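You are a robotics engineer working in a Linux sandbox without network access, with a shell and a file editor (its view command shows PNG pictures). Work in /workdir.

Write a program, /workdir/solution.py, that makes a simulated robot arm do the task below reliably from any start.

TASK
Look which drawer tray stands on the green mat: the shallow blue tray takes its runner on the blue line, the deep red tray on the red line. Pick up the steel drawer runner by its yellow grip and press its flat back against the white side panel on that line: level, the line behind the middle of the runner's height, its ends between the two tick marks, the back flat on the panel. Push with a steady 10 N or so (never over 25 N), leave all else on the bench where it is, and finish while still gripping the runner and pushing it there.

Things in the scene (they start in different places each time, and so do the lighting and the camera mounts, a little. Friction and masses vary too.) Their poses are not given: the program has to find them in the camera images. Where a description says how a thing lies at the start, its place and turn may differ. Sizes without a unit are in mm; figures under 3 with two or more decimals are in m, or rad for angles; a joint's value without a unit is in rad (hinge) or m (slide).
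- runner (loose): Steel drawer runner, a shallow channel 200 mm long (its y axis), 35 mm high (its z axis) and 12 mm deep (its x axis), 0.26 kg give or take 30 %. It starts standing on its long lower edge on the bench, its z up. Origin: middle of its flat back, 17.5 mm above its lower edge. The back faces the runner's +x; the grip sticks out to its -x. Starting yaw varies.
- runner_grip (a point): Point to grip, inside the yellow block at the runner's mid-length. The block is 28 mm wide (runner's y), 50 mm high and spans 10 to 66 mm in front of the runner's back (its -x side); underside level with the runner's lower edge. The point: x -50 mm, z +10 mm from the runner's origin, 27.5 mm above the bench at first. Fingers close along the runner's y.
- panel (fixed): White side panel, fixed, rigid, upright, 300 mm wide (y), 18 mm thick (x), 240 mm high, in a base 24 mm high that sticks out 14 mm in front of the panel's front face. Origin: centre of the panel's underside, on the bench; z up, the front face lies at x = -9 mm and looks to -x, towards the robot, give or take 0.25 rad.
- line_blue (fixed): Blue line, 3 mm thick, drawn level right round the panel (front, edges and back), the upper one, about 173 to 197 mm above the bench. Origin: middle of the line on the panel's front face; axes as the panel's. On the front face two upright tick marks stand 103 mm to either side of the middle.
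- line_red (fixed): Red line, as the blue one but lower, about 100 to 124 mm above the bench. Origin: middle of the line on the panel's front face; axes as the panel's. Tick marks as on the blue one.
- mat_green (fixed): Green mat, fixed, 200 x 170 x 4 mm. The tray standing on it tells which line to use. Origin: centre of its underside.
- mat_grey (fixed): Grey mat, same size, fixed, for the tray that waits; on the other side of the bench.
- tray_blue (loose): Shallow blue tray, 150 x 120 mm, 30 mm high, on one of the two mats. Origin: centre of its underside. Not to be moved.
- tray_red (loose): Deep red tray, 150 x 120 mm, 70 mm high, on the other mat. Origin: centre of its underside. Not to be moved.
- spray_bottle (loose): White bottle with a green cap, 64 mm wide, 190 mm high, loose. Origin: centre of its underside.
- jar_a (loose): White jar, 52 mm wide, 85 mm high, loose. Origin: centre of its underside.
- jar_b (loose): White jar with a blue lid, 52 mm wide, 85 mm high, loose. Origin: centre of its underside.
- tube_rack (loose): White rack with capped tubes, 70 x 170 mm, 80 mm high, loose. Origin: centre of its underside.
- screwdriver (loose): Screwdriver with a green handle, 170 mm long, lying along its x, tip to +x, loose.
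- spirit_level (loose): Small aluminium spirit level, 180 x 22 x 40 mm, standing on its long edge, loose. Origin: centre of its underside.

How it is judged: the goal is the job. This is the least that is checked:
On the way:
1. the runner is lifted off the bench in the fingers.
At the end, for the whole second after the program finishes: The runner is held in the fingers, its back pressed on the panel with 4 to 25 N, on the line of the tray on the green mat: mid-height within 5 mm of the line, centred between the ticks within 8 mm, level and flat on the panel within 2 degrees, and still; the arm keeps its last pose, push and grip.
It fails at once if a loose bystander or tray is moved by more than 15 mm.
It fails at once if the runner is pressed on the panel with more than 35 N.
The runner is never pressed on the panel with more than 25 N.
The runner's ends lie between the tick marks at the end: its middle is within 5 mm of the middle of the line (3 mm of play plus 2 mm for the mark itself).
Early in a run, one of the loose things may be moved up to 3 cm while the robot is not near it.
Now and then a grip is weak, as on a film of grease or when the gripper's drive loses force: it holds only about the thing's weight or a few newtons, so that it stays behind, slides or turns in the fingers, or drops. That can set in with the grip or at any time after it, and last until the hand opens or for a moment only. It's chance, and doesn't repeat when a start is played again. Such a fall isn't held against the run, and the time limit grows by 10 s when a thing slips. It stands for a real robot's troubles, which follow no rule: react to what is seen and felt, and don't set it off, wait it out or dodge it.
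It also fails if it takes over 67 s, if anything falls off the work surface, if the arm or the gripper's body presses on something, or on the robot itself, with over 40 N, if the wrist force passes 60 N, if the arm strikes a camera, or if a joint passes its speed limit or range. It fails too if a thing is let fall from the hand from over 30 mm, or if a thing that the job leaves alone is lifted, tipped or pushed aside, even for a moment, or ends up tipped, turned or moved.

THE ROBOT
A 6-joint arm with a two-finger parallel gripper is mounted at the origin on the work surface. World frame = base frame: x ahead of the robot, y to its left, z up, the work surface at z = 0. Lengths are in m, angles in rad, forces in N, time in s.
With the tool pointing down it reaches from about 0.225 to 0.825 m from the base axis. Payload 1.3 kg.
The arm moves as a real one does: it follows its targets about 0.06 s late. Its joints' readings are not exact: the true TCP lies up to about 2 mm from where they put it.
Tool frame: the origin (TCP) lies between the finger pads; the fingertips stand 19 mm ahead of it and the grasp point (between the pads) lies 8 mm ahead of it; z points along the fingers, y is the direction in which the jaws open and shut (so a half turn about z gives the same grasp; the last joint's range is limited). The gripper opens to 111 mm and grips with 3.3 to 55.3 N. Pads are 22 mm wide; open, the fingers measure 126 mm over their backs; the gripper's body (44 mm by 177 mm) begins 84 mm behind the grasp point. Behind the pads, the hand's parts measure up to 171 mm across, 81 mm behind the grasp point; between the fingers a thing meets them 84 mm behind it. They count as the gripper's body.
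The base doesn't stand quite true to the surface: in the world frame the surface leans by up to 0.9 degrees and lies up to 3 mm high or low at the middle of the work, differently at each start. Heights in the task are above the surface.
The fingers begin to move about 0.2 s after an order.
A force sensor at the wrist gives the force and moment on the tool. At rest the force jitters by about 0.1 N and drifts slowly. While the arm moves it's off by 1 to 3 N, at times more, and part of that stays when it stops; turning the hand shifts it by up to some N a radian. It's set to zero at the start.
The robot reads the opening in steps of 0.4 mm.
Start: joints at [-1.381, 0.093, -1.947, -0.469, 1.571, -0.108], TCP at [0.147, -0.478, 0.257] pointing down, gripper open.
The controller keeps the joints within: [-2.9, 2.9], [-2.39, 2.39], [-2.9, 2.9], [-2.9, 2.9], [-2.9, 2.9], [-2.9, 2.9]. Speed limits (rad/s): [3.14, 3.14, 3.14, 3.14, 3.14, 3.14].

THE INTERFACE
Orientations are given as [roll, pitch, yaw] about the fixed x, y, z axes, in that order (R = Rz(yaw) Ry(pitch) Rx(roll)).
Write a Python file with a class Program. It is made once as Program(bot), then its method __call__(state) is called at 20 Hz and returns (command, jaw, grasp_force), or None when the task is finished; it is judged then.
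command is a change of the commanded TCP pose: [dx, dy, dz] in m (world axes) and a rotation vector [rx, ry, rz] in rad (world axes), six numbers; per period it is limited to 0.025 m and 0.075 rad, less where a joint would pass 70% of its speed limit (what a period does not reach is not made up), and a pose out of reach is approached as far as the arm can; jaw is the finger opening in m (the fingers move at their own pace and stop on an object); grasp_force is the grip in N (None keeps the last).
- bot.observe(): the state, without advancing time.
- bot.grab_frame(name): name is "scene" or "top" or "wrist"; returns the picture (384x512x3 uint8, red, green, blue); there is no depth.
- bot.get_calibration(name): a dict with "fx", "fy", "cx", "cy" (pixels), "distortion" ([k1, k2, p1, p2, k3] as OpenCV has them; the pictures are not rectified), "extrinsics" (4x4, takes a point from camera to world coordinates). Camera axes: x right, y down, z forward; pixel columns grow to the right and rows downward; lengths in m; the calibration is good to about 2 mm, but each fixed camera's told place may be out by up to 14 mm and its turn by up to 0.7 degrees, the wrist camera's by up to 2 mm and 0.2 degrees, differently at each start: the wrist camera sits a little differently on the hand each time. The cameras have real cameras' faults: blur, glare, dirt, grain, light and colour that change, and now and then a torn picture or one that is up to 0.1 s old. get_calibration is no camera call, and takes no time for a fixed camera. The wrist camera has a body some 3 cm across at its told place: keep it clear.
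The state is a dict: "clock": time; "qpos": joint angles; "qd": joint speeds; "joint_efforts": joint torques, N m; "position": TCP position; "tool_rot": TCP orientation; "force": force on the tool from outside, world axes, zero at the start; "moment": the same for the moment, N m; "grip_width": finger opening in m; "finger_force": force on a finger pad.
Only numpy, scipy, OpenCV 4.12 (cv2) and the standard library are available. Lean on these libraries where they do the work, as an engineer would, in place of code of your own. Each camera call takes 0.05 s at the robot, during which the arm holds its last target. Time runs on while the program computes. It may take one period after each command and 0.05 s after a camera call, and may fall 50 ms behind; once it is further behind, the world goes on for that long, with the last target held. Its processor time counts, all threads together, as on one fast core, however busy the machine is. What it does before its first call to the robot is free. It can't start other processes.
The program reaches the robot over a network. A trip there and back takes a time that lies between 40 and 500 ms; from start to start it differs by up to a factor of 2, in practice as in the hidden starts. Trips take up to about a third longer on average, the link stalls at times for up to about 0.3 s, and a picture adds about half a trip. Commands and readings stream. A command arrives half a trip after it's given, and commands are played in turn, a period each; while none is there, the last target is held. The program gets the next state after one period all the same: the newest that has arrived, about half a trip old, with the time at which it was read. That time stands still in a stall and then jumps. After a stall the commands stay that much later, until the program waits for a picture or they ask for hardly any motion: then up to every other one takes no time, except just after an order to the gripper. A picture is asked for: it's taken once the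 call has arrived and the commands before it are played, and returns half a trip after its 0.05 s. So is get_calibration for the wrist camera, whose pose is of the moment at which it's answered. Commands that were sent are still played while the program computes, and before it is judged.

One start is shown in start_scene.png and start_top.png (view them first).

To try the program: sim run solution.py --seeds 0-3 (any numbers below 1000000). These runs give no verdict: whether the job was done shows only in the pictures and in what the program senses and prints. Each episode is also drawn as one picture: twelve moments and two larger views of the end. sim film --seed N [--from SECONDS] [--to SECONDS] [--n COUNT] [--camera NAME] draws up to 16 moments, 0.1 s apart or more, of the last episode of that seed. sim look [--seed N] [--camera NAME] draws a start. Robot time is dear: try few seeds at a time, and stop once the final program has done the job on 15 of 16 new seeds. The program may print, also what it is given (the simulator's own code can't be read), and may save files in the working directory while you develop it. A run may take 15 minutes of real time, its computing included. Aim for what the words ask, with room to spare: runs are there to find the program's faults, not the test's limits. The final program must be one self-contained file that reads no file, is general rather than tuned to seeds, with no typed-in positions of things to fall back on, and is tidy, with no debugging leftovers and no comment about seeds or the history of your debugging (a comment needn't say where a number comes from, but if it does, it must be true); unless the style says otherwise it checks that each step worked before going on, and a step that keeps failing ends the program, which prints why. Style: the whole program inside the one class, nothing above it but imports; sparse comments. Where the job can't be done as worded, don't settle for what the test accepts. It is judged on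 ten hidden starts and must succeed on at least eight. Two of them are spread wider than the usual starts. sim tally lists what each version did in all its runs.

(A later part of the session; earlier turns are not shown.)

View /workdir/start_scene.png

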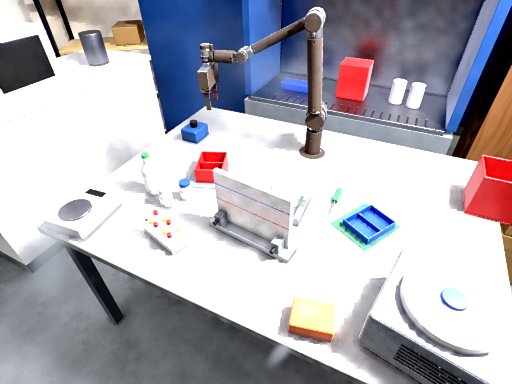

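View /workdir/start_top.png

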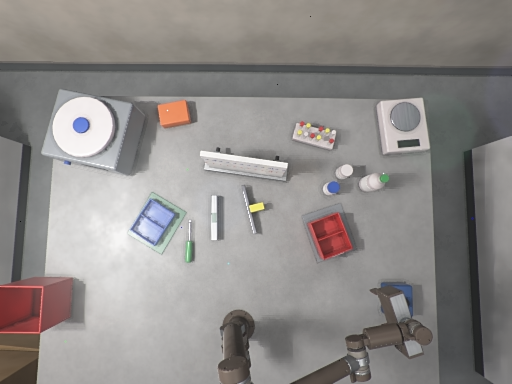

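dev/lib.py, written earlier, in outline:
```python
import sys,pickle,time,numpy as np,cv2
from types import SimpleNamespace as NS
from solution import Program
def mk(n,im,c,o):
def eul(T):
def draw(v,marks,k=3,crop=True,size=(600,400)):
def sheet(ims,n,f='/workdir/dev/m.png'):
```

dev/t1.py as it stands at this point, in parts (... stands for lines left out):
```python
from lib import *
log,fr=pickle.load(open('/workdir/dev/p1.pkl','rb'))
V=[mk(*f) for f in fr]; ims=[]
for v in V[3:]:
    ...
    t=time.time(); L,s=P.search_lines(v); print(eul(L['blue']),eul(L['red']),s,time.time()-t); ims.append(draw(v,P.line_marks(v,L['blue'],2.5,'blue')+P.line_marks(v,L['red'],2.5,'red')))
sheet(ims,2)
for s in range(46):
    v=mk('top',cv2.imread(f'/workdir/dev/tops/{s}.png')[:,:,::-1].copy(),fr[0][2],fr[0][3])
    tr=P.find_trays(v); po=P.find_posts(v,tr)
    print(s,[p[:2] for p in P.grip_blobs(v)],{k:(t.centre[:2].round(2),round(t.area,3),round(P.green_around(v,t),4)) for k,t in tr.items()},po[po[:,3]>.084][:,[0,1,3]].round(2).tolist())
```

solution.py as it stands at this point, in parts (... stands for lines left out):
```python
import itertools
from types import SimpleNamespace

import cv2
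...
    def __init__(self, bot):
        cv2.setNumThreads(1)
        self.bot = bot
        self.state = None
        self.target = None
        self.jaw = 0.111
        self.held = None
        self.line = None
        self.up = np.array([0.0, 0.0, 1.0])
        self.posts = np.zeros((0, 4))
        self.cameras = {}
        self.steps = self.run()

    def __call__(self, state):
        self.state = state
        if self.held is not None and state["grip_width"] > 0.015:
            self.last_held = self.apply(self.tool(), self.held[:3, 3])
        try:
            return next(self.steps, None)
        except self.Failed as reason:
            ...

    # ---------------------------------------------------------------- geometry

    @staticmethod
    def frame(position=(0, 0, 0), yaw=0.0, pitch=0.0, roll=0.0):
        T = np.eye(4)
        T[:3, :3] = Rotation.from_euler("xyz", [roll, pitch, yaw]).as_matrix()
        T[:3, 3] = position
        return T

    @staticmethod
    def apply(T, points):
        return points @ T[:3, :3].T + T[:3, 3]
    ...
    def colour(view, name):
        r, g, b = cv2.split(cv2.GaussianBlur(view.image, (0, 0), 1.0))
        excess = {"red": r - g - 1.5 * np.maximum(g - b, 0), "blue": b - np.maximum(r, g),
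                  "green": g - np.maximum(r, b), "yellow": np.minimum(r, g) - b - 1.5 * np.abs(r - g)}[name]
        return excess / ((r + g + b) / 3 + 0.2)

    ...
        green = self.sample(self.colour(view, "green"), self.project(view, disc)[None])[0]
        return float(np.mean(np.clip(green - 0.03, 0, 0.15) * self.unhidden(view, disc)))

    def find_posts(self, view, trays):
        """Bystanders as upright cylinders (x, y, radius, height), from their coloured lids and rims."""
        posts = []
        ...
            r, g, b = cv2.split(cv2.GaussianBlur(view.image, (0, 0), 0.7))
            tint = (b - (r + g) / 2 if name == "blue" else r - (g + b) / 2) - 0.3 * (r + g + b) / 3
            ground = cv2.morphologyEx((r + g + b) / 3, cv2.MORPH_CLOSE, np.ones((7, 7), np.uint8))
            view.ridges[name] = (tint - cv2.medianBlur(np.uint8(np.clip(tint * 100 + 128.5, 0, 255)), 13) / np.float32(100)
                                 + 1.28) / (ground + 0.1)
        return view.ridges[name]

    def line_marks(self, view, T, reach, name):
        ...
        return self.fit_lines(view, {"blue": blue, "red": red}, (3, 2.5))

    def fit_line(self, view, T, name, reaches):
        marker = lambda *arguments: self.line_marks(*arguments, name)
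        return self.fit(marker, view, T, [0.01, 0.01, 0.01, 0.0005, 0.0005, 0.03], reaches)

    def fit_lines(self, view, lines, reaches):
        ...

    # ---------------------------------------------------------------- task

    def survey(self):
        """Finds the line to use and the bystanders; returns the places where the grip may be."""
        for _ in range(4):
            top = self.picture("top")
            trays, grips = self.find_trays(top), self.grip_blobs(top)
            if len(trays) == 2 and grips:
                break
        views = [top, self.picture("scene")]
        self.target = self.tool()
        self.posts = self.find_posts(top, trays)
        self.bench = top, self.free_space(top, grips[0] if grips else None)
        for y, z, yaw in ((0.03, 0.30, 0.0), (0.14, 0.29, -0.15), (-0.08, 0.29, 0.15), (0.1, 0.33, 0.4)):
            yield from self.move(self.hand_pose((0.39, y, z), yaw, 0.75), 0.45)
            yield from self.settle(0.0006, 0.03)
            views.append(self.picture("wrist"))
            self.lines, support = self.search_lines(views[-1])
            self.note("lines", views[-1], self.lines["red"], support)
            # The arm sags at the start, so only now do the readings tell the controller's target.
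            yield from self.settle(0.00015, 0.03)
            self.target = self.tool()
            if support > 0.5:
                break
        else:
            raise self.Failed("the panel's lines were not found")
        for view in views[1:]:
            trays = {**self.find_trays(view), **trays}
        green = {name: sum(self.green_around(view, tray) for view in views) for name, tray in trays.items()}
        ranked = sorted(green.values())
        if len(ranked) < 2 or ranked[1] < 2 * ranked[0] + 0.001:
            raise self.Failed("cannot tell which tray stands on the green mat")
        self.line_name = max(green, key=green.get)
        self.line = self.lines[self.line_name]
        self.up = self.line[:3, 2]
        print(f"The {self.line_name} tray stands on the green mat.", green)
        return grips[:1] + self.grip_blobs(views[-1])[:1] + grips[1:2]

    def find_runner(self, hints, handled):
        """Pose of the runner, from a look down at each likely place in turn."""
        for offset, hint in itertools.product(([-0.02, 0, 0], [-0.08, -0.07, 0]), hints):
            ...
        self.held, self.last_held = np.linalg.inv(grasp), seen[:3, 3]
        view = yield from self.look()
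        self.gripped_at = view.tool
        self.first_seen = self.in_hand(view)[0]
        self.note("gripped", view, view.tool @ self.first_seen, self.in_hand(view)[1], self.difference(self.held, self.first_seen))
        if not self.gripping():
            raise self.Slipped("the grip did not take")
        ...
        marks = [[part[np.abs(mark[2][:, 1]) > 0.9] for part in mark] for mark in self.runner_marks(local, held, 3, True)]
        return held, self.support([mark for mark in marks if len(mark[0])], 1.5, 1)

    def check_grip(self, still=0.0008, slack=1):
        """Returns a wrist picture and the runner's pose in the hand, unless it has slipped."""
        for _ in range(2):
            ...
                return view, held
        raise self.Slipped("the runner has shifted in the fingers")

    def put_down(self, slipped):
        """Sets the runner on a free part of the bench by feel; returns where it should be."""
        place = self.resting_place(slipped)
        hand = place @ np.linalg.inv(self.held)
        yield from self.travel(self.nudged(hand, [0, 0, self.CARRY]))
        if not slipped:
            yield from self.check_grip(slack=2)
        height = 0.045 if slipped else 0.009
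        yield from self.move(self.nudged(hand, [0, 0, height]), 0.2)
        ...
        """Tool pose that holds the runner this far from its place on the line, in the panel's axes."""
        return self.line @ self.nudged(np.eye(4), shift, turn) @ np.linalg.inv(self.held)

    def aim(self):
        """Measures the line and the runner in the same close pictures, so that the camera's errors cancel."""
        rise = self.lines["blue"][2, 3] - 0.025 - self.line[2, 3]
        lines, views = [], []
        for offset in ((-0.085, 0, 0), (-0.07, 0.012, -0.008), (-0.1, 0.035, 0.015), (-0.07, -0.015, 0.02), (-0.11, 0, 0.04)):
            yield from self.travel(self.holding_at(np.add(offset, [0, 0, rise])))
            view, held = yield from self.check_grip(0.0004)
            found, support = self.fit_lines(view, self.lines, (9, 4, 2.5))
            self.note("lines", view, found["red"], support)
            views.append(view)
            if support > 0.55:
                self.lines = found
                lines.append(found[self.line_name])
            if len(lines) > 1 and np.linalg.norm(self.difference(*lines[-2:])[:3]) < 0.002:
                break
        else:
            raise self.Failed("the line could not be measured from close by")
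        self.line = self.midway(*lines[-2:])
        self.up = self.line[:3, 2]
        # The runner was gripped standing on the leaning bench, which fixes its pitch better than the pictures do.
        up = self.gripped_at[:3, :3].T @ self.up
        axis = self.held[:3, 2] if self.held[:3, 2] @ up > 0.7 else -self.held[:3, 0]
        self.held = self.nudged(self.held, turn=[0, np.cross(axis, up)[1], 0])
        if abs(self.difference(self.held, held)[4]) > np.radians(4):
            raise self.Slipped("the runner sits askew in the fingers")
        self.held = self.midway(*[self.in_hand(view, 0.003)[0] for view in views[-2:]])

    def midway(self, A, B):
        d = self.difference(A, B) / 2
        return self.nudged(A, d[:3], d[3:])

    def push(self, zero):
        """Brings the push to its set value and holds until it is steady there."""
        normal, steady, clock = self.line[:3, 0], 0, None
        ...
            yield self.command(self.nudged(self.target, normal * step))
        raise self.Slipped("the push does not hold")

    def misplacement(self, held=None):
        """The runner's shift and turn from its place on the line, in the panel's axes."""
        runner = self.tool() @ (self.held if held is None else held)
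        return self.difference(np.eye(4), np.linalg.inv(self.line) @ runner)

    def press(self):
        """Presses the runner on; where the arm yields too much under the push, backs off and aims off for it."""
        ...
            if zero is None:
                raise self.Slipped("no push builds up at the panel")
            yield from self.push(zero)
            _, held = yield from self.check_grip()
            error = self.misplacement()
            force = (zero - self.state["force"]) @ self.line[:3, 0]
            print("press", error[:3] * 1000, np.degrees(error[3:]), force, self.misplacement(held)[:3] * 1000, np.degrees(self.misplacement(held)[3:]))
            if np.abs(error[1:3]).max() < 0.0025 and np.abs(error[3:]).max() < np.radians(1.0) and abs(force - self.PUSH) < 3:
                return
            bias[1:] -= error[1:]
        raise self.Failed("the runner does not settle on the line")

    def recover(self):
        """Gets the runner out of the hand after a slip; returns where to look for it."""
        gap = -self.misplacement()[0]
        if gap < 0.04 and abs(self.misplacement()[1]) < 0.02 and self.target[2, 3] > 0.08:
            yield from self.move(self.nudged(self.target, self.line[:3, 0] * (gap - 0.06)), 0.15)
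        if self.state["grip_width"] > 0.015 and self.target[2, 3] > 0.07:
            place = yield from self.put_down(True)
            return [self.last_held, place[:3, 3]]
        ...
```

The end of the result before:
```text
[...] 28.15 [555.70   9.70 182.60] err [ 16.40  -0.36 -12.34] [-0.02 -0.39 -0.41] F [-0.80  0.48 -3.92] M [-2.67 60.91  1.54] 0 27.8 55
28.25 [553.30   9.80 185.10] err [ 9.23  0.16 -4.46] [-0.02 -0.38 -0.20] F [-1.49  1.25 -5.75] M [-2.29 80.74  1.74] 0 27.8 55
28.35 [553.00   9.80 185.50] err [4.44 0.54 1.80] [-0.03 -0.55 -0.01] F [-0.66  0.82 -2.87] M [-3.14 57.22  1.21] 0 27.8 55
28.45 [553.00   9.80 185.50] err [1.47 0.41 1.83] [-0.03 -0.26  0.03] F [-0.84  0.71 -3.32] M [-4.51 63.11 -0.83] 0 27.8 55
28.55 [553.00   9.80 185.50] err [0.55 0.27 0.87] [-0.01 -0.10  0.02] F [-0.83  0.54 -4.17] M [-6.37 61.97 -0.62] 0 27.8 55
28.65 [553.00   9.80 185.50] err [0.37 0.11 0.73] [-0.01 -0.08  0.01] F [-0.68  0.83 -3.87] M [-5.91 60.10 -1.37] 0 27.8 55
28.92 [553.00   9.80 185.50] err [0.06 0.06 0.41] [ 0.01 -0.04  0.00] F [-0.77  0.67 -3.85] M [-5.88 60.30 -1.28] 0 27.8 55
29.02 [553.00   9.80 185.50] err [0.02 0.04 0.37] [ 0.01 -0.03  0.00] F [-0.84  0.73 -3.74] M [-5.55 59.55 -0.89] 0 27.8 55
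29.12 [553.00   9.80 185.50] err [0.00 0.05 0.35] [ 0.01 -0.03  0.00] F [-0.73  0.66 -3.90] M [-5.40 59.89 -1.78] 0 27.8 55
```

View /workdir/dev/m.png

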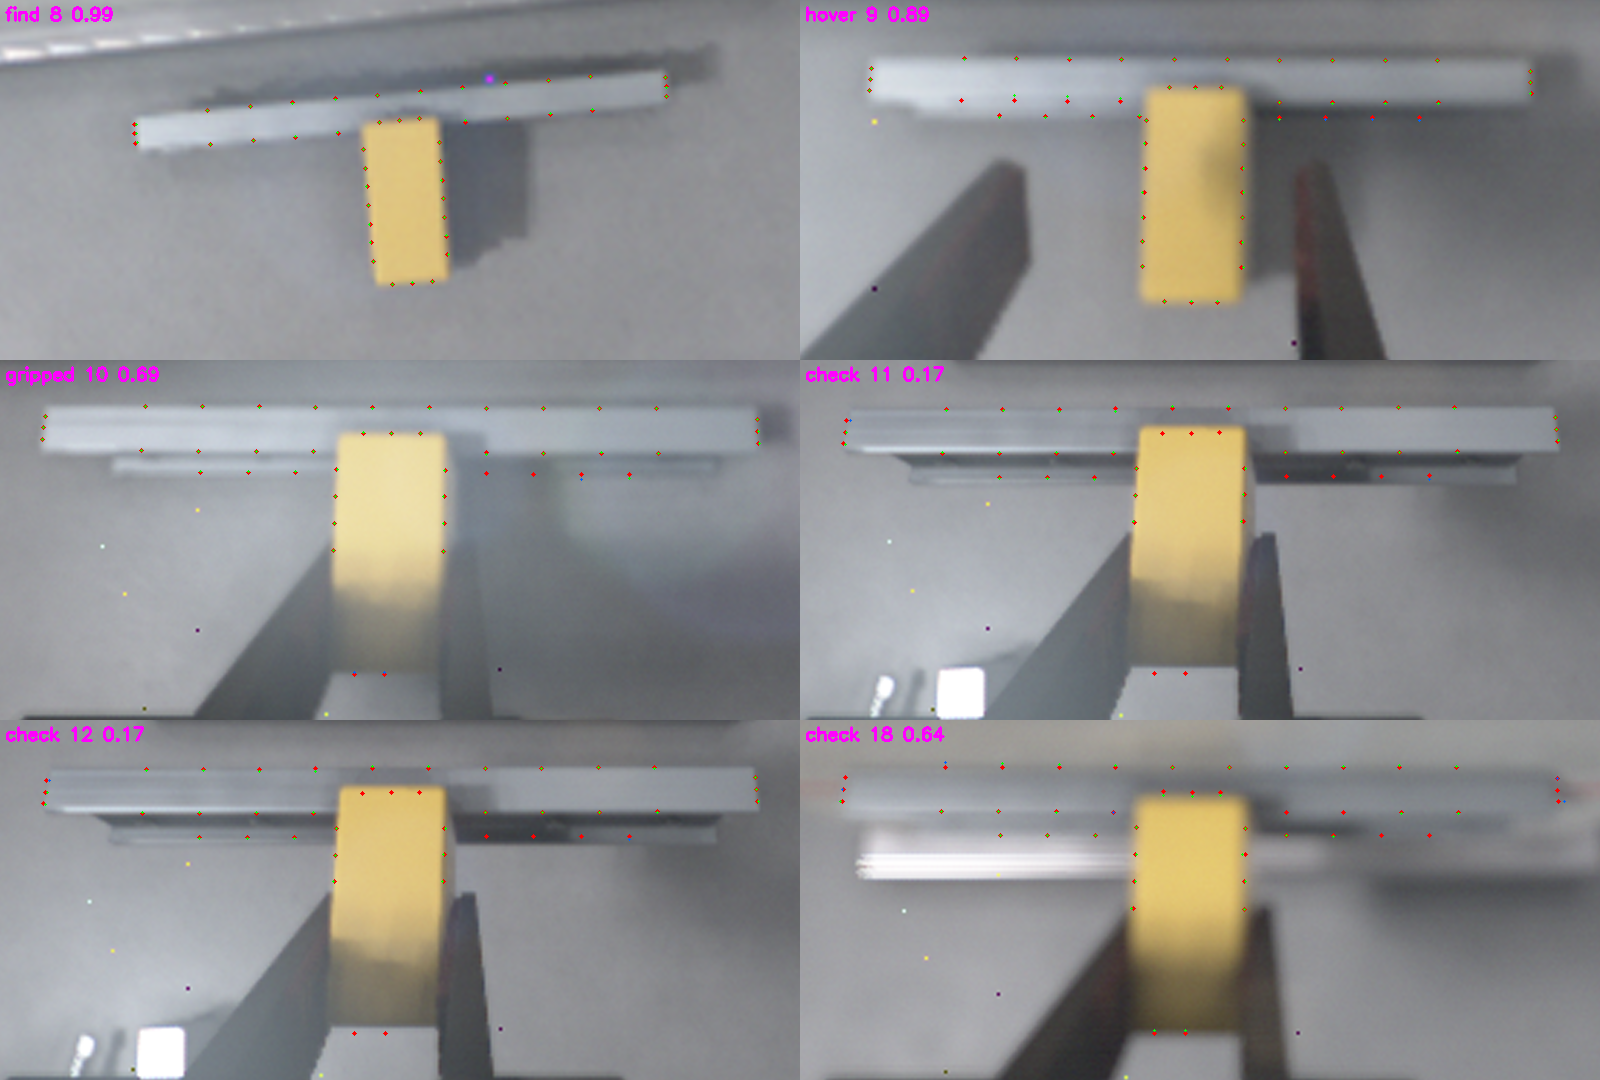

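```bash
cd /workdir; python3 - <<'E'
import re
s=open('solution.py').read()
def rep(a,b):
    global s
    assert a in s,a
    s=s.replace(a,b)
def between(a,b,new):
    global s
    i=s.index(a); j=s.index(b,i) if b else len(s)
    s=s[:i]+new+s[j:]
s=re.sub(r' *self\.note\(.*\n','',s)
rep("np.minimum(r, g) - b - 1.5 * np.abs(r - g)","np.minimum(r, g) - b - np.abs(r - g)")
between("        self.state = None\n","        self.steps =",'''        self.cameras = {}
        self.state = self.target = None
        self.jaw = 0.111
        self.lines = self.line = self.line_name = self.bench = None
        self.up = np.array([0.0, 0.0, 1.0])
        self.posts = np.zeros((0, 4))
        self.held = self.held_seen = self.gripped_at = self.last_held = None
''')
between("    def survey(self):","    def find_runner",'''    def survey(self):
        """Finds the panel, the line to use and the bystanders; returns the places where the grip may be."""
        for _ in range(4):
            top = self.picture("top")
            trays, grips = self.find_trays(top), self.grip_blobs(top)
            if len(trays) == 2 and grips:
                break
        views = [top, self.picture("scene")]
        self.target = self.tool()
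        self.bench = top, self.free_space(top, grips[0] if grips else None)
        for y, z, yaw in ((0.03, 0.30, 0.0), (0.14, 0.29, -0.15), (-0.08, 0.29, 0.15), (0.1, 0.33, 0.4)):
            yield from self.move(self.hand_pose((0.39, y, z), yaw, 0.75), 0.45)
            yield from self.settle(0.0006, 0.03)
            views.append(self.picture("wrist"))
            lines, support = self.search_lines(views[-1])
            if support > 0.5:
                self.lines = lines
            trays = {**self.find_trays(views[-1]), **trays}
            self.line_name = self.tray_on_green(views, trays)
            # The arm sags at the start, so only now do the readings tell the controller's target.
            yield from self.settle(0.00015, 0.03)
            self.target = self.tool()
            if self.lines and self.line_name:
                break
        if not self.lines:
            raise self.Failed("the panel's lines were not found")
        if not self.line_name:
            raise self.Failed("cannot tell which tray stands on the green mat")
        print(f"The {self.line_name} tray stands on the green mat.")
        self.line = self.lines[self.line_name]
        self.up = self.line[:3, 2]
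        self.posts = self.find_posts(top, trays)
        return grips[:1] + self.grip_blobs(views[-1])[:1] + grips[1:2]

''')
rep('''    def find_posts(''','''    def tray_on_green(self, views, trays):
        green = {name: sum(self.green_around(view, tray) for view in views) for name, tray in trays.items()}
        if len(green) == 2 and max(green.values()) > 2 * min(green.values()) + 0.001:
            return max(green, key=green.get)
        return None

    def find_posts(''')
s=s.replace("first_seen","held_seen")
between("    def aim(self):","    def midway",'''    def aim(self):
        """Measures the line and the runner in the same close pictures, so that the camera's errors cancel."""
        rise = self.lines["blue"][2, 3] - 0.025 - self.line[2, 3]
        lines, views, seen = [], [], []
        for gap, side, extra in ((0.085, 0, 0), (0.07, 0.012, -0.008), (0.1, 0.035, 0.015),
                                 (0.07, -0.015, 0.02), (0.11, 0, 0.04)):
            yield from self.travel(self.holding_at((-gap, side, rise + extra)))
            view, held = yield from self.check_grip(0.004, still=0.0004)
            views.append(view)
            seen.append(held)
            found, support = self.fit_lines(view, self.lines, (9, 4, 2.5))
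            if support > 0.55:
                self.lines = found
                lines.append(found[self.line_name])
            if len(lines) > 1 and np.linalg.norm(self.difference(*lines[-2:])[:3]) < 0.002:
                break
        else:
            raise self.Failed("the line could not be measured from close by")
        self.line = self.midway(*lines[-2:])
        self.up = self.line[:3, 2]

        # The runner was gripped resting on the leaning bench, which fixes its pitch better than the pictures do.
        up = self.gripped_at[:3, :3].T @ self.up
        axis = self.held[:3, 2] if self.held[:3, 2] @ up > 0.7 else -self.held[:3, 0]
        self.held = self.nudged(self.held, turn=[0, np.cross(axis, up)[1], 0])
        now = self.midway(*seen[-2:])
        droop = -np.degrees(self.difference(self.midway(self.held, self.held_seen), now)[4])
        if not -3 < droop < 1:
            raise self.Slipped("the runner sits askew in the fingers")
        self.held, self.held_seen = self.midway(*[self.in_hand(view, 0.003)[0] for view in views[-2:]]), now

''')
between("    def check_grip","    def put_down",'''    def check_grip(self, play, still=0.0008):
        """Returns a wrist picture and the runner's pose in the hand, unless it has slipped by more than the play."""
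        for _ in range(2):
            view = yield from self.look(still)
            if not self.gripping():
                raise self.Slipped("the grip is lost or weak")
            held, support = self.in_hand(view)
            slip = self.difference(self.held_seen, held)
            if support > 0.3 and np.linalg.norm(slip[:3]) < play and abs(slip[4]) < play / 0.08:
                return view, held
        raise self.Slipped("the runner has shifted in the fingers")

''')
rep("self.check_grip(slack=2)","self.check_grip(0.008)")
rep("            _, held = yield from self.check_grip()\n","            yield from self.check_grip(0.0035)\n")
s=re.sub(r' *print\("press".*\n','',s)
rep('''            if np.abs(error[1:3]).max() < 0.0025 and np.abs(error[3:]).max() < np.radians(1.0) and abs(force - self.PUSH) < 3:
''','''            placed = np.abs(error[1:3]).max() < 0.002 and np.abs(error[3:]).max() < np.radians(1)
            if placed and abs(force - self.PUSH) < 2.5:
''')
rep('''    def misplacement(self, held=None):
        """The runner's shift and turn from its place on the line, in the panel's axes."""
        runner = self.tool() @ (self.held if held is None else held)
        return self.difference(np.eye(4), np.linalg.inv(self.line) @ runner)
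''','''    def misplacement(self):
        """The runner's shift and turn from its place on the line, in the panel's axes."""
        return self.difference(np.eye(4), np.linalg.inv(self.line) @ self.tool() @ self.held)
''')
rep('''        gap = -self.misplacement()[0]
        if gap < 0.04 and abs(self.misplacement()[1]) < 0.02 and self.target[2, 3] > 0.08:
            yield from self.move(self.nudged(self.target, self.line[:3, 0] * (gap - 0.06)), 0.15)
''','''        if np.linalg.norm(self.misplacement()[:3]) < 0.03:
            yield from self.move(self.nudged(self.target, -0.06 * self.line[:3, 0]), 0.15)
''')
for name in ("    def midway(self, A, B):\n        d = self.difference(A, B) / 2\n        return self.nudged(A, d[:3], d[3:])\n\n",
             "    @staticmethod\n    def heading(T):\n        return np.arctan2(-T[0, 1], T[1, 1])\n\n"):
    rep(name,""); rep("    @staticmethod\n    def grid(",name+"    @staticmethod\n    def grid(")
rep('''        marker = lambda *arguments: self.line_marks(*arguments, name)
        return self.fit(marker, view,''','''        return self.fit(partial(self.line_marks, name=name), view,''')
rep("from types import","from functools import partial\nfrom types import")
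rep('''            view.ridges[name] = (tint - cv2.medianBlur(np.uint8(np.clip(tint * 100 + 128.5, 0, 255)), 13) / np.float32(100)
                                 + 1.28) / (ground + 0.1)
''','''            usual = cv2.medianBlur(np.uint8(np.clip(tint * 100 + 128.5, 0, 255)), 13) / np.float32(100) - 1.28
            view.ridges[name] = (tint - usual) / (ground + 0.1)
''')
open('solution.py','w').write(s)
E
awk 'length>120{print FILENAME":"FNR": "$0}' solution.py; cat solution.py; cd dev; python3 t1.py 2>&1 | head -0; python3 - <<'E'
from lib import *
log,fr=pickle.load(open('/workdir/dev/p1.pkl','rb'))
for s in range(46):
    v=mk('top',cv2.imread(f'/workdir/dev/tops/{s}.png')[:,:,::-1].copy(),fr[0][2],fr[0][3])
    g=P.grip_blobs(v); po=P.find_posts(v,P.find_trays(v)); print(s,len(g),round(P.search_runner(v,g[0],[P.UPRIGHT])[1],2),(po[:,3]>.1).sum(),end=' | ')
E
```

```text
solution.py:145:         rays = np.concatenate([pixels, np.ones_like(pixels[..., :1])], -1) @ (view.pose[:3, :3] @ np.linalg.inv(view.K)).T
solution.py:196:                 blobs = [b for b in self.blobs(view, name, threshold, height, 3) if 0.012 < b.area < 0.036 and b.width > 0.1]
solution.py:491:         arm = np.concatenate([np.linspace(wrist, knuckle, 4, axis=1), np.linspace(knuckle, elbow, 7, axis=1)[:, 1:4]], 1)
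solution.py:594:             next_grips = (self.lying(spot, yaw, rest) @ self.grasp(np.radians(self.TILTS[rest][0])) for rest in outcomes)
solution.py:754:         held, _ = self.fit(self.runner_marks, local, self.held, [0.004, 0.002, 0.004, 0.003, pitch_spread, 0.01], (7, 4, 2.5))
solution.py:756:         marks = [[part[np.abs(mark[2][:, 1]) > 0.9] for part in mark] for mark in self.runner_marks(local, held, 3, True)]
import itertools
from functools import partial
from types import SimpleNamespace

import cv2
import numpy as np
from scipy.optimize import least_squares
from scipy.spatial.transform import Rotation


class Program:
    """Presses the drawer runner on the panel line that the tray on the green mat calls for."""

    class Failed(Exception):
        """The job cannot go on."""

    class Slipped(Exception):
        """The runner is no longer where it was in the fingers."""

    DT = 0.05
    OPEN, GRIP_FORCE, PUSH = 0.056, 55.0, 10.0
    BAR = np.array([[-0.012, -0.1, -0.0175], [0.0, 0.1, 0.0175]])
    # The grip's yellow fades a little short of its edges.
    BLOCK = np.array([[-0.066, -0.014, -0.0175], [-0.010, 0.014, 0.0325]]) + [[0.0003], [-0.0003]]
    GRIP = np.array([-0.047, 0.0, 0.012])
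    # Ways the runner may lie: pitch in degrees and the height of its origin.
    UPRIGHT, ON_BACK = (0, 0.0175), (90, 0.0)
    ASKEW = ((-25, 0.042), (0, 0.04), (25, 0.02), (65, 0.015), (90, 0.022), (115, 0.02))
    TILTS = {UPRIGHT: (25, 21), ON_BACK: (50, 56)}
    LINE_HEIGHT = {"blue": 0.185, "red": 0.112}
    TICK = 0.103
    CARRY = 0.105
    MOST_LEAN = np.radians(1.0)
    DOWN = np.diag([1.0, -1.0, -1.0])
    # Arm geometry, fitted to joint and TCP readings.
    SIDE, SHOULDER, UPPER, FORE, WRIST, HAND = 0.0537, 0.20605, 0.41059, 0.33732, 0.15819, 0.20485
    FLANGE = np.array([[0.0, -1, 0], [0, 0, -1], [1, 0, 0]])

    def __init__(self, bot):
        cv2.setNumThreads(1)
        self.bot = bot
        self.cameras = {}
        self.state = self.target = None
        self.jaw = 0.111
        self.lines = self.line = self.line_name = self.bench = None
        self.up = np.array([0.0, 0.0, 1.0])
        self.posts = np.zeros((0, 4))
        self.held = self.held_seen = self.gripped_at = self.last_held = None
        self.steps = self.run()

    def __call__(self, state):
        self.state = state
        if self.held is not None and state["grip_width"] > 0.015:
            self.last_held = self.apply(self.tool(), self.held[:3, 3])
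        try:
            return next(self.steps, None)
        except self.Failed as reason:
            print(f"Stopped at {state['clock']:.1f} s: {reason}")
            return None

    # ---------------------------------------------------------------- geometry

    @staticmethod
    def frame(position=(0, 0, 0), yaw=0.0, pitch=0.0, roll=0.0):
        T = np.eye(4)
        T[:3, :3] = Rotation.from_euler("xyz", [roll, pitch, yaw]).as_matrix()
        T[:3, 3] = position
        return T

    @staticmethod
    def apply(T, points):
        return points @ T[:3, :3].T + T[:3, 3]

    @staticmethod
    def nudged(T, shift=(0, 0, 0), turn=(0, 0, 0)):
        T = T.copy()
        T[:3, :3] = cv2.Rodrigues(np.asarray(turn, float))[0] @ T[:3, :3]
        T[:3, 3] += shift
        return T

    @staticmethod
    def difference(A, B):
        """Shift and turn that take pose A to pose B."""
        return np.r_[B[:3, 3] - A[:3, 3], Rotation.from_matrix(B[:3, :3] @ A[:3, :3].T).as_rotvec()]

    def midway(self, A, B):
        d = self.difference(A, B) / 2
        return self.nudged(A, d[:3], d[3:])

    @staticmethod
    def heading(T):
        return np.arctan2(-T[0, 1], T[1, 1])

    @staticmethod
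    def grid(*axes):
        return np.array(list(itertools.product(*axes)), float)

    def tool(self):
        return self.frame(self.state["position"], *self.state["tool_rot"][::-1])

    def hand_pose(self, position, yaw=0.0, tilt=0.0):
        return self.frame(position, yaw, -tilt, np.pi)

    def grasp(self, tilt, flipped=False):
        """Tool pose in the runner's frame; unflipped, the camera is on the side of the runner's back."""
        return self.hand_pose(self.GRIP, 0.0, tilt) @ self.frame((0, 0, -0.008), np.pi * flipped)

    # ---------------------------------------------------------------- vision

    def picture(self, name):
        raw = self.bot.grab_frame(name)
        if name not in self.cameras:
            cal = self.bot.get_calibration(name)
            self.state = self.bot.observe()
            mount = np.array(cal["extrinsics"])
            if name == "wrist":
                mount = np.linalg.inv(self.tool()) @ mount
            K = np.array([[cal["fx"], 0, cal["cx"]], [0, cal["fy"], cal["cy"]], [0, 0, 1]])
            self.cameras[name] = SimpleNamespace(K=K, distortion=np.array(cal["distortion"], float), mount=mount)
        self.state = self.bot.observe()
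        return self.develop(raw, self.cameras[name], self.tool() if name == "wrist" else None, self.state["grip_width"])

    def develop(self, raw, camera, tool, opening):
        """Undistorted picture, free of hot pixels, scaled so that the bench is grey and of brightness 1."""
        ring = np.ones((3, 3), np.uint8)
        ring[1, 1] = 0
        image = np.clip(raw, cv2.erode(raw, ring), cv2.dilate(raw, ring)).astype(np.float32)
        if camera.distortion.any():
            image = cv2.undistort(image, camera.K, camera.distortion)
        sample = cv2.blur(image, (5, 5))[20:280:4, 60:-60:4].reshape(-1, 3) + 1
        level = sample.mean(1)
        sample = sample[(level >= np.percentile(level, 25)) & (level <= np.percentile(level, 75))]
        image /= np.median(sample / sample.mean(1, keepdims=True), axis=0) * np.median(level)
        r, g, b = cv2.split(image)
        pose = camera.mount if tool is None else tool @ camera.mount
        return SimpleNamespace(image=image, K=camera.K, pose=pose, tool=tool, opening=opening,
                               held=self.held, grey=(r + g + b) / 3, yellow=(r + g) / 2 - b, ridges={})

    def project(self, view, points):
        p = (points - view.pose[:3, 3]) @ view.pose[:3, :3] @ view.K.T
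        return p[..., :2] / np.maximum(p[..., 2:], 1e-3)

    def unproject(self, view, pixels, height):
        pixels = np.asarray(pixels, float)
        rays = np.concatenate([pixels, np.ones_like(pixels[..., :1])], -1) @ (view.pose[:3, :3] @ np.linalg.inv(view.K)).T
        return view.pose[:3, 3] + rays * (height - view.pose[2, 3]) / rays[..., 2:]

    @staticmethod
    def sample(image, pixels, border=cv2.BORDER_CONSTANT):
        flat = pixels.reshape(pixels.shape[0], -1, 2).astype(np.float32)
        return cv2.remap(image, flat, None, cv2.INTER_LINEAR, borderMode=border).reshape(pixels.shape[:-1])

    @staticmethod
    def colour(view, name):
        r, g, b = cv2.split(cv2.GaussianBlur(view.image, (0, 0), 1.0))
        excess = {"red": r - g - 1.5 * np.maximum(g - b, 0), "blue": b - np.maximum(r, g),
                  "green": g - np.maximum(r, b), "yellow": np.minimum(r, g) - b - np.abs(r - g)}[name]
        return excess / ((r + g + b) / 3 + 0.2)

    def blobs(self, view, name, threshold, height, join=0):
        """Patches of a colour over the working area, largest first, as if they lay at the given height."""
        strength = self.colour(view, name)
        mask = (strength > threshold).astype(np.uint8)
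        if join:
            mask = cv2.morphologyEx(mask, cv2.MORPH_CLOSE, np.ones((join, join), np.uint8))
        found = []
        for contour in cv2.findContours(mask, cv2.RETR_EXTERNAL, cv2.CHAIN_APPROX_NONE)[0]:
            if len(contour) < 6:
                continue
            pixels = cv2.convexHull(contour)[:, 0].astype(np.float32)
            outline = self.unproject(view, pixels, height)[:, :2].astype(np.float32) * 1000
            area, moments = cv2.contourArea(outline) / 1e6, cv2.moments(pixels)
            if moments["m00"] < 2:
                continue
            centre = self.unproject(view, [moments["m10"] / moments["m00"], moments["m01"] / moments["m00"]], height)
            if 0.17 < centre[0] < 0.9 and abs(centre[1]) < 0.66:
                box = cv2.minAreaRect(outline)
                found.append(SimpleNamespace(centre=centre, area=area, length=max(box[1]) / 1000,
                                             width=min(box[1]) / 1000, corners=cv2.boxPoints(box) / 1000))
        return sorted(found, key=lambda blob: -blob.area)

    def grip_blobs(self, view):
        """Places where the yellow grip may be, likeliest first."""
        places = []
        for threshold in (0.16, 0.08, 0.04):
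            for blob in self.blobs(view, "yellow", threshold, 0.03):
                fresh = all(np.linalg.norm(blob.centre - place) > 0.03 for place in places)
                if fresh and 0.0008 < blob.area < 0.007 and blob.length < 0.11 and blob.width > 0.018:
                    places.append(blob.centre)
        return places

    def find_trays(self, view):
        trays = {}
        for name, height in (("blue", 0.02), ("red", 0.05)):
            for threshold in (0.12, 0.06, 0.03):
                blobs = [b for b in self.blobs(view, name, threshold, height, 3) if 0.012 < b.area < 0.036 and b.width > 0.1]
                if blobs:
                    trays[name] = min(blobs, key=lambda b: abs(b.area - 0.021))
                    break
        return trays

    def green_around(self, view, tray):
        disc = self.grid(np.arange(-0.13, 0.13, 0.004), np.arange(-0.13, 0.13, 0.004), [0])
        disc = disc[np.linalg.norm(disc, axis=1) < 0.13] + tray.centre * [1, 1, 0]
        green = self.sample(self.colour(view, "green"), self.project(view, disc)[None])[0]
        return float(np.mean(np.clip(green - 0.03, 0, 0.15) * self.unhidden(view, disc)))

    def tray_on_green(self, views, trays):
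        green = {name: sum(self.green_around(view, tray) for view in views) for name, tray in trays.items()}
        if len(green) == 2 and max(green.values()) > 2 * min(green.values()) + 0.001:
            return max(green, key=green.get)
        return None

    def find_posts(self, view, trays):
        """Bystanders as upright cylinders (x, y, radius, height), from their coloured lids and rims."""
        posts = []
        lids = (("green", 0.016, 0.045, 0.19), ("blue", 0.025, 0.036, 0.085), ("red", 0.01, 0.035, 0.08))
        for name, least, radius, height in lids:
            for blob in self.blobs(view, name, 0.1, height):
                if 0.6 * blob.length < blob.width < 0.07 and blob.width > least:
                    posts.append([*blob.centre[:2], radius, height])
        for name, tray in trays.items():
            for a, b in zip(tray.corners, np.roll(tray.corners, 1, 0)):
                posts += [[*p, 0.01, 0.075 if name == "red" else 0.035] for p in np.linspace(a, b, 5)[1:]]
        return np.array(posts).reshape(-1, 4)

    @staticmethod
    def behind(eye, points, box):
        """Whether the box lies between the eye and each point."""
        rays = points - eye
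        t = (box[:, None] - eye) / np.where(np.abs(rays) < 1e-9, 1e-9, rays)
        near, far = t.min(0).max(1), t.max(0).min(1)
        return (near < far) & (near < 0.999) & (far > 0)

    def unhidden(self, view, points):
        """Whether each point is inside the picture and clear of the hand."""
        pixels = self.project(view, points)
        seen = (pixels > 5).all(1) & (pixels < [506, 378 if view.tool is None else 278]).all(1)
        if view.tool is not None:
            to_tool = np.linalg.inv(view.tool)
            eye, local = self.apply(to_tool, view.pose[:3, 3]), self.apply(to_tool, points)
            for side in (-1, 1):
                y = sorted([side * (view.opening / 2 - 0.002), side * (view.opening / 2 + 0.011)])
                seen &= ~self.behind(eye, local, np.array([[-0.014, y[0], -0.08], [0.014, y[1], 0.021]]))
        return seen

    def profiles(self, view, image, T, points, spans, reach):
        """Picture values across short model segments, averaged along them."""
        points, spans = self.apply(T, points), spans @ T[:3, :3].T
        pixels = self.project(view, points)
        along = self.project(view, points + spans) - pixels
        normals = along[:, ::-1] * [1, -1] / (np.linalg.norm(along, axis=1, keepdims=True) + 1e-9)
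        across = np.arange(-reach, reach + 0.1, 0.5)
        spots = (pixels[:, None, None] + across[:, None, None] * normals[:, None, None]
                 + np.linspace(-1, 1, 7)[:, None] * along[:, None, None])
        return pixels, normals, self.sample(image, spots, cv2.BORDER_REPLICATE).mean(2)

    @staticmethod
    def peaks(response, reach):
        """Offset and height of each profile's peak, preferring peaks near the middle."""
        across = np.arange(-reach, reach + 0.1, 0.5)
        left, mid, right = response[:, :-2], response[:, 1:-1], response[:, 2:]
        merit = np.where((mid >= left) & (mid > right), mid, 0) * np.exp(-(across[1:-1] / reach) ** 2)
        rows, best = np.arange(len(mid)), merit.argmax(1)
        left, mid, right = left[rows, best], mid[rows, best], right[rows, best]
        fine = np.clip(0.25 * (right - left) / np.maximum(2 * mid - left - right, 1e-6), -0.25, 0.25)
        return across[best + 1] + fine, np.where(merit[rows, best] > 0, mid, 0)

    def box_edges(self, box, eye, step):
        """Short segments along the box's edges that face the eye, and whether each is on its outline."""
        points, spans, outline = [], [], []
        # A face seen at a grazing angle mirrors its surroundings, so it counts as unseen.
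        facing = np.array([box[0] - eye, eye - box[1]]) > 0.12 * np.linalg.norm(eye)
        for a, i, j in itertools.product(range(3), (0, 1), (0, 1)):
            b, c = (a + 1) % 3, (a + 2) % 3
            faces = int(facing[i, b]) + int(facing[j, c])
            if faces:
                length = box[1, a] - box[0, a]
                count = max(3, round(length / step))
                p, s = np.zeros((2, count, 3))
                p[:, a] = box[0, a] + length * (0.1 + 0.8 * (np.arange(count) + 0.5) / count)
                p[:, b], p[:, c], s[:, a] = box[i, b], box[j, c], 0.4 * length / count
                points.append(p)
                spans.append(s)
                outline += [faces == 1] * count
        return np.vstack(points), np.vstack(spans), np.array(outline)

    def runner_marks(self, view, T, reach, grip_only=False):
        """Edges of the grip and the bar found near pose T, as (points, pixels, normals, offsets, weights)."""
< truncated lines 296-635 >
...range(50):
            yield self.command(self.target)
            if not recent or self.state["clock"] > recent[-1]["clock"]:
                recent = recent[-3:] + [self.state]
            places = np.array([state["position"] for state in recent])
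            miss = np.linalg.norm(places[-1] - self.target[:3, 3])
            if len(recent) == 4 and miss < near and np.ptp(places, axis=0).max() < still:
                break
        if miss > 0.03:
            raise self.Failed("the arm did not reach its pose")
        return np.mean([state["force"] for state in recent], axis=0)

    def look(self, still=0.0008):
        yield from self.pause(0.1)
        yield from self.settle(still)
        return self.picture("wrist")

    def feel(self, direction, reach, force, lead):
        """Creeps, never far ahead of the readings, until the force lasts; returns the force's zero, or None."""
        zero = yield from self.settle(0.0003)
        start, clock, met = self.target[:3, 3], None, 0
        for _ in range(300):
            if (self.target[:3, 3] - start) @ direction > reach:
                break
            step = 0.0
            if self.state["clock"] != clock:
                clock = self.state["clock"]
                met = met + 1 if (zero - self.state["force"]) @ direction > force else 0
                ahead = (self.target[:3, 3] - self.state["position"]) @ direction
                step = 0.0 if met else np.clip((lead - ahead) / 2, 0.0001, lead / 4)
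            if met >= 4:
                return zero
            yield self.command(self.nudged(self.target, direction * step))
        return None

    def set_jaw(self, opening):
        """Orders the fingers and waits until they have arrived or stopped on something."""
        self.jaw = opening
        for _ in range(40):
            yield self.command(self.target)
            if abs(self.state["grip_width"] - opening) < 0.005 or (opening == 0 and self.gripping()):
                break

    def gripping(self):
        return 0.024 < self.state["grip_width"] < 0.032 and self.state["finger_force"] > 0.5 * self.GRIP_FORCE

    # ---------------------------------------------------------------- task

    def survey(self):
        """Finds the panel, the line to use and the bystanders; returns the places where the grip may be."""
        for _ in range(4):
            top = self.picture("top")
            trays, grips = self.find_trays(top), self.grip_blobs(top)
            if len(trays) == 2 and grips:
                break
        views = [top, self.picture("scene")]
        self.target = self.tool()
        self.bench = top, self.free_space(top, grips[0] if grips else None)
        for y, z, yaw in ((0.03, 0.30, 0.0), (0.14, 0.29, -0.15), (-0.08, 0.29, 0.15), (0.1, 0.33, 0.4)):
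            yield from self.move(self.hand_pose((0.39, y, z), yaw, 0.75), 0.45)
            yield from self.settle(0.0006, 0.03)
            views.append(self.picture("wrist"))
            lines, support = self.search_lines(views[-1])
            if support > 0.5:
                self.lines = lines
            trays = {**self.find_trays(views[-1]), **trays}
            self.line_name = self.tray_on_green(views, trays)
            # The arm sags at the start, so only now do the readings tell the controller's target.
            yield from self.settle(0.00015, 0.03)
            self.target = self.tool()
            if self.lines and self.line_name:
                break
        if not self.lines:
            raise self.Failed("the panel's lines were not found")
        if not self.line_name:
            raise self.Failed("cannot tell which tray stands on the green mat")
        print(f"The {self.line_name} tray stands on the green mat.")
        self.line = self.lines[self.line_name]
        self.up = self.line[:3, 2]
        self.posts = self.find_posts(top, trays)
        return grips[:1] + self.grip_blobs(views[-1])[:1] + grips[1:2]

    def find_runner(self, hints, handled):
        """Pose of the runner, from a look down at each likely place in turn."""
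        for offset, hint in itertools.product(([-0.02, 0, 0], [-0.08, -0.07, 0]), hints):
            past_panel = max((hint - self.line[:3, 3]) @ self.line[:3, 0] + 0.1, 0)
            x, y, _ = hint + offset - past_panel * self.line[:3, 0]
            yield from self.travel(self.hand_pose((max(x, 0.3), y, 0.29), np.arctan2(y, x), 0.15))
            view = yield from self.look()
            for place in sorted(self.grip_blobs(view), key=lambda p: np.linalg.norm(p[:2] - hint[:2]))[:2]:
                runner, support = self.search_runner(view, place, list(self.TILTS) if handled else [self.UPRIGHT])
                if handled and support < 0.8:
                    askew = self.search_runner(view, place, self.ASKEW)
                    runner, support = askew if askew[1] > support + 0.12 else (runner, support)
                if support > 0.55:
                    return runner
        raise self.Failed("the runner was not found standing or lying on the bench")

    def pick(self, runner, grasp):
        """Grips and lifts the runner; False if it is not where it was thought to be."""
        self.jaw = self.OPEN
        yield from self.travel(self.nudged(runner @ grasp, [0, 0, 0.085]))
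        view = yield from self.look()
        seen = self.centred(view, self.centred(view, runner, 14), 6)
        seen, support = self.fit_runner(view, seen, (5, 3, 2.5))
        if support < 0.4:
            return False
        if np.linalg.norm(self.difference(runner, seen)[:2]) > 0.008:
            yield from self.move(self.nudged(seen @ grasp, [0, 0, 0.07]), 0.15)
        yield from self.move(seen @ grasp, 0.15)
        yield from self.set_jaw(0.0)
        self.held, self.last_held = np.linalg.inv(grasp), seen[:3, 3]
        view = yield from self.look()
        self.gripped_at = view.tool
        self.held_seen = self.in_hand(view)[0]
        if not self.gripping():
            raise self.Slipped("the grip did not take")
        yield from self.move(self.nudged(self.target, [0, 0, self.CARRY]), 0.2)
        if not self.gripping():
            raise self.Slipped("the runner did not come along")
        return True

    def in_hand(self, view, pitch_spread=0.02):
        """Pose of the runner in the tool's frame, whose y axis the pads give it, and the picture's support."""
        local = SimpleNamespace(**{**vars(view), "tool": np.eye(4), "pose": self.cameras["wrist"].mount})
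        held, _ = self.fit(self.runner_marks, local, self.held, [0.004, 0.002, 0.004, 0.003, pitch_spread, 0.01], (7, 4, 2.5))
        # The grip's sides stay in place however it slips, so only its cross edges count.
        marks = [[part[np.abs(mark[2][:, 1]) > 0.9] for part in mark] for mark in self.runner_marks(local, held, 3, True)]
        return held, self.support([mark for mark in marks if len(mark[0])], 1.5, 1)

    def check_grip(self, play, still=0.0008):
        """Returns a wrist picture and the runner's pose in the hand, unless it has slipped by more than the play."""
        for _ in range(2):
            view = yield from self.look(still)
            if not self.gripping():
                raise self.Slipped("the grip is lost or weak")
            held, support = self.in_hand(view)
            slip = self.difference(self.held_seen, held)
            if support > 0.3 and np.linalg.norm(slip[:3]) < play and abs(slip[4]) < play / 0.08:
                return view, held
        raise self.Slipped("the runner has shifted in the fingers")

    def put_down(self, slipped):
        """Sets the runner on a free part of the bench by feel; returns where it should be."""
        place = self.resting_place(slipped)
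        hand = place @ np.linalg.inv(self.held)
        yield from self.travel(self.nudged(hand, [0, 0, self.CARRY]))
        if not slipped:
            yield from self.check_grip(0.008)
        height = 0.045 if slipped else 0.009
        yield from self.move(self.nudged(hand, [0, 0, height]), 0.2)
        yield from self.feel(np.array([0.0, 0, -1]), height + 0.008, 3.5, 0.004)
        place = self.lying(self.apply(self.tool(), self.held[:3, 3]), self.heading(place), self.stance(place))
        yield from self.release()
        return place

    def release(self):
        yield from self.set_jaw(self.OPEN)
        self.held = None
        yield from self.move(self.nudged(self.target, [0, 0, max(0.12 - self.target[2, 3], 0)]), 0.25)

    def holding_at(self, shift, turn=(0, 0, 0)):
        """Tool pose that holds the runner this far from its place on the line, in the panel's axes."""
        return self.line @ self.nudged(np.eye(4), shift, turn) @ np.linalg.inv(self.held)

    def aim(self):
        """Measures the line and the runner in the same close pictures, so that the camera's errors cancel."""
        rise = self.lines["blue"][2, 3] - 0.025 - self.line[2, 3]
        lines, views, seen = [], [], []
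        for gap, side, extra in ((0.085, 0, 0), (0.07, 0.012, -0.008), (0.1, 0.035, 0.015),
                                 (0.07, -0.015, 0.02), (0.11, 0, 0.04)):
            yield from self.travel(self.holding_at((-gap, side, rise + extra)))
            view, held = yield from self.check_grip(0.004, still=0.0004)
            views.append(view)
            seen.append(held)
            found, support = self.fit_lines(view, self.lines, (9, 4, 2.5))
            if support > 0.55:
                self.lines = found
                lines.append(found[self.line_name])
            if len(lines) > 1 and np.linalg.norm(self.difference(*lines[-2:])[:3]) < 0.002:
                break
        else:
            raise self.Failed("the line could not be measured from close by")
        self.line = self.midway(*lines[-2:])
        self.up = self.line[:3, 2]

        # The runner was gripped resting on the leaning bench, which fixes its pitch better than the pictures do.
        up = self.gripped_at[:3, :3].T @ self.up
        axis = self.held[:3, 2] if self.held[:3, 2] @ up > 0.7 else -self.held[:3, 0]
        self.held = self.nudged(self.held, turn=[0, np.cross(axis, up)[1], 0])
        now = self.midway(*seen[-2:])
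        droop = -np.degrees(self.difference(self.midway(self.held, self.held_seen), now)[4])
        if not -3 < droop < 1:
            raise self.Slipped("the runner sits askew in the fingers")
        self.held, self.held_seen = self.midway(*[self.in_hand(view, 0.003)[0] for view in views[-2:]]), now

    def push(self, zero):
        """Brings the push to its set value and holds until it is steady there."""
        normal, steady, clock = self.line[:3, 0], 0, None
        for _ in range(140):
            step = 0.0
            if self.state["clock"] != clock:
                clock = self.state["clock"]
                error = self.PUSH - (zero - self.state["force"]) @ normal
                steady = steady + 1 if abs(error) < 1.2 else 0
                step = 0.0 if abs(error) < 0.5 else np.clip(3e-5 * error, -0.0004, 0.00015)
            if steady >= 8:
                return
            if self.misplacement()[0] > 0.005:
                raise self.Slipped("the runner gives way in the fingers")
            yield self.command(self.nudged(self.target, normal * step))
        raise self.Slipped("the push does not hold")

    def misplacement(self):
        """The runner's shift and turn from its place on the line, in the panel's axes."""
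        return self.difference(np.eye(4), np.linalg.inv(self.line) @ self.tool() @ self.held)

    def press(self):
        """Presses the runner on; where the arm yields too much under the push, backs off and aims off for it."""
        # Under the push the arm sinks, nods, and swings aside by the push's lever about the base, as measured.
        lever = self.line[:3, 3] @ self.line[:3, 1]
        sink, nod = (0.0027, 0.008) if self.held[2, 2] < -0.8 else (0.0012, 0.004)
        bias = -np.array([0, 0.009 * lever - 0.0004, -sink, 0, nod, 0])
        for _ in range(3):
            yield from self.move(self.holding_at(bias[:3] - [0.005, 0, 0], bias[3:]), 0.12)
            zero = yield from self.feel(self.line[:3, 0], 0.012, 2.0, 0.0016)
            if zero is None:
                raise self.Slipped("no push builds up at the panel")
            yield from self.push(zero)
            yield from self.check_grip(0.0035)
            error = self.misplacement()
            force = (zero - self.state["force"]) @ self.line[:3, 0]
            placed = np.abs(error[1:3]).max() < 0.002 and np.abs(error[3:]).max() < np.radians(1)
            if placed and abs(force - self.PUSH) < 2.5:
                return
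            bias[1:] -= error[1:]
        raise self.Failed("the runner does not settle on the line")

    def recover(self):
        """Gets the runner out of the hand after a slip; returns where to look for it."""
        if np.linalg.norm(self.misplacement()[:3]) < 0.03:
            yield from self.move(self.nudged(self.target, -0.06 * self.line[:3, 0]), 0.15)
        if self.state["grip_width"] > 0.015 and self.target[2, 3] > 0.07:
            place = yield from self.put_down(True)
            return [self.last_held, place[:3, 3]]
        yield from self.release()
        return [self.last_held, self.last_held - [0.1, 0, 0]]

    def run(self):
        hints = yield from self.survey()
        runner, handled = None, False
        for _ in range(6):
            try:
                if runner is None:
                    runner = yield from self.find_runner(hints, handled)
                hints, handled = [runner[:3, 3]], True
                grasp = self.pressing_grasp(runner)
                lifted = yield from self.pick(runner, self.turning_grasp(runner) if grasp is None else grasp)
                runner = None
                if lifted and grasp is None:
                    runner = yield from self.put_down(False)
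                elif lifted:
                    yield from self.aim()
                    yield from self.press()
                    print(f"The runner is pressed on the {self.line_name} line.")
                    return
            except self.Slipped as reason:
                print(f"At {self.state['clock']:.1f} s {reason}; gripping anew.")
                runner, hints = None, (yield from self.recover())
        raise self.Failed("the runner could not be gripped for good")
0 1 0.89 1 | 1 3 0.9 1 | 2 1 0.96 1 | 3 4 0.94 1 | 4 1 0.88 1 | 5 9 0.89 1 | 6 1 0.91 1 | 7 1 0.94 1 | 8 4 0.94 1 | 9 1 0.91 1 | 10 2 0.89 1 | 11 1 0.95 1 | 12 1 0.94 1 | 13 1 0.97 1 | 14 1 0.96 1 | 15 1 0.94 0 | 16 1 0.92 1 | 17 2 0.94 1 | 18 2 0.22 1 | 19 1 0.92 1 | 20 3 0.95 1 | 21 1 0.95 1 | 22 1 0.99 1 | 23 1 0.93 1 | 24 1 0.88 1 | 25 1 0.94 1 | 26 1 0.89 1 | 27 4 0.96 1 | 28 1 0.96 1 | 29 2 0.96 1 | 30 1 0.98 1 | 31 3 0.95 1 | 32 1 0.96 1 | 33 1 0.95 1 | 34 1 0.92 1 | 35 1 0.88 1 | 36 1 0.97 1 | 37 2 0.83 1 | 38 4 0.97 1 | 39 1 0.94 1 | 40 1 0.9 1 | 41 1 0.95 1 | 42 1 0.95 1 | 43 1 0.9 1 | 44 1 0.96 1 | 45 1 0.76 1 |
```

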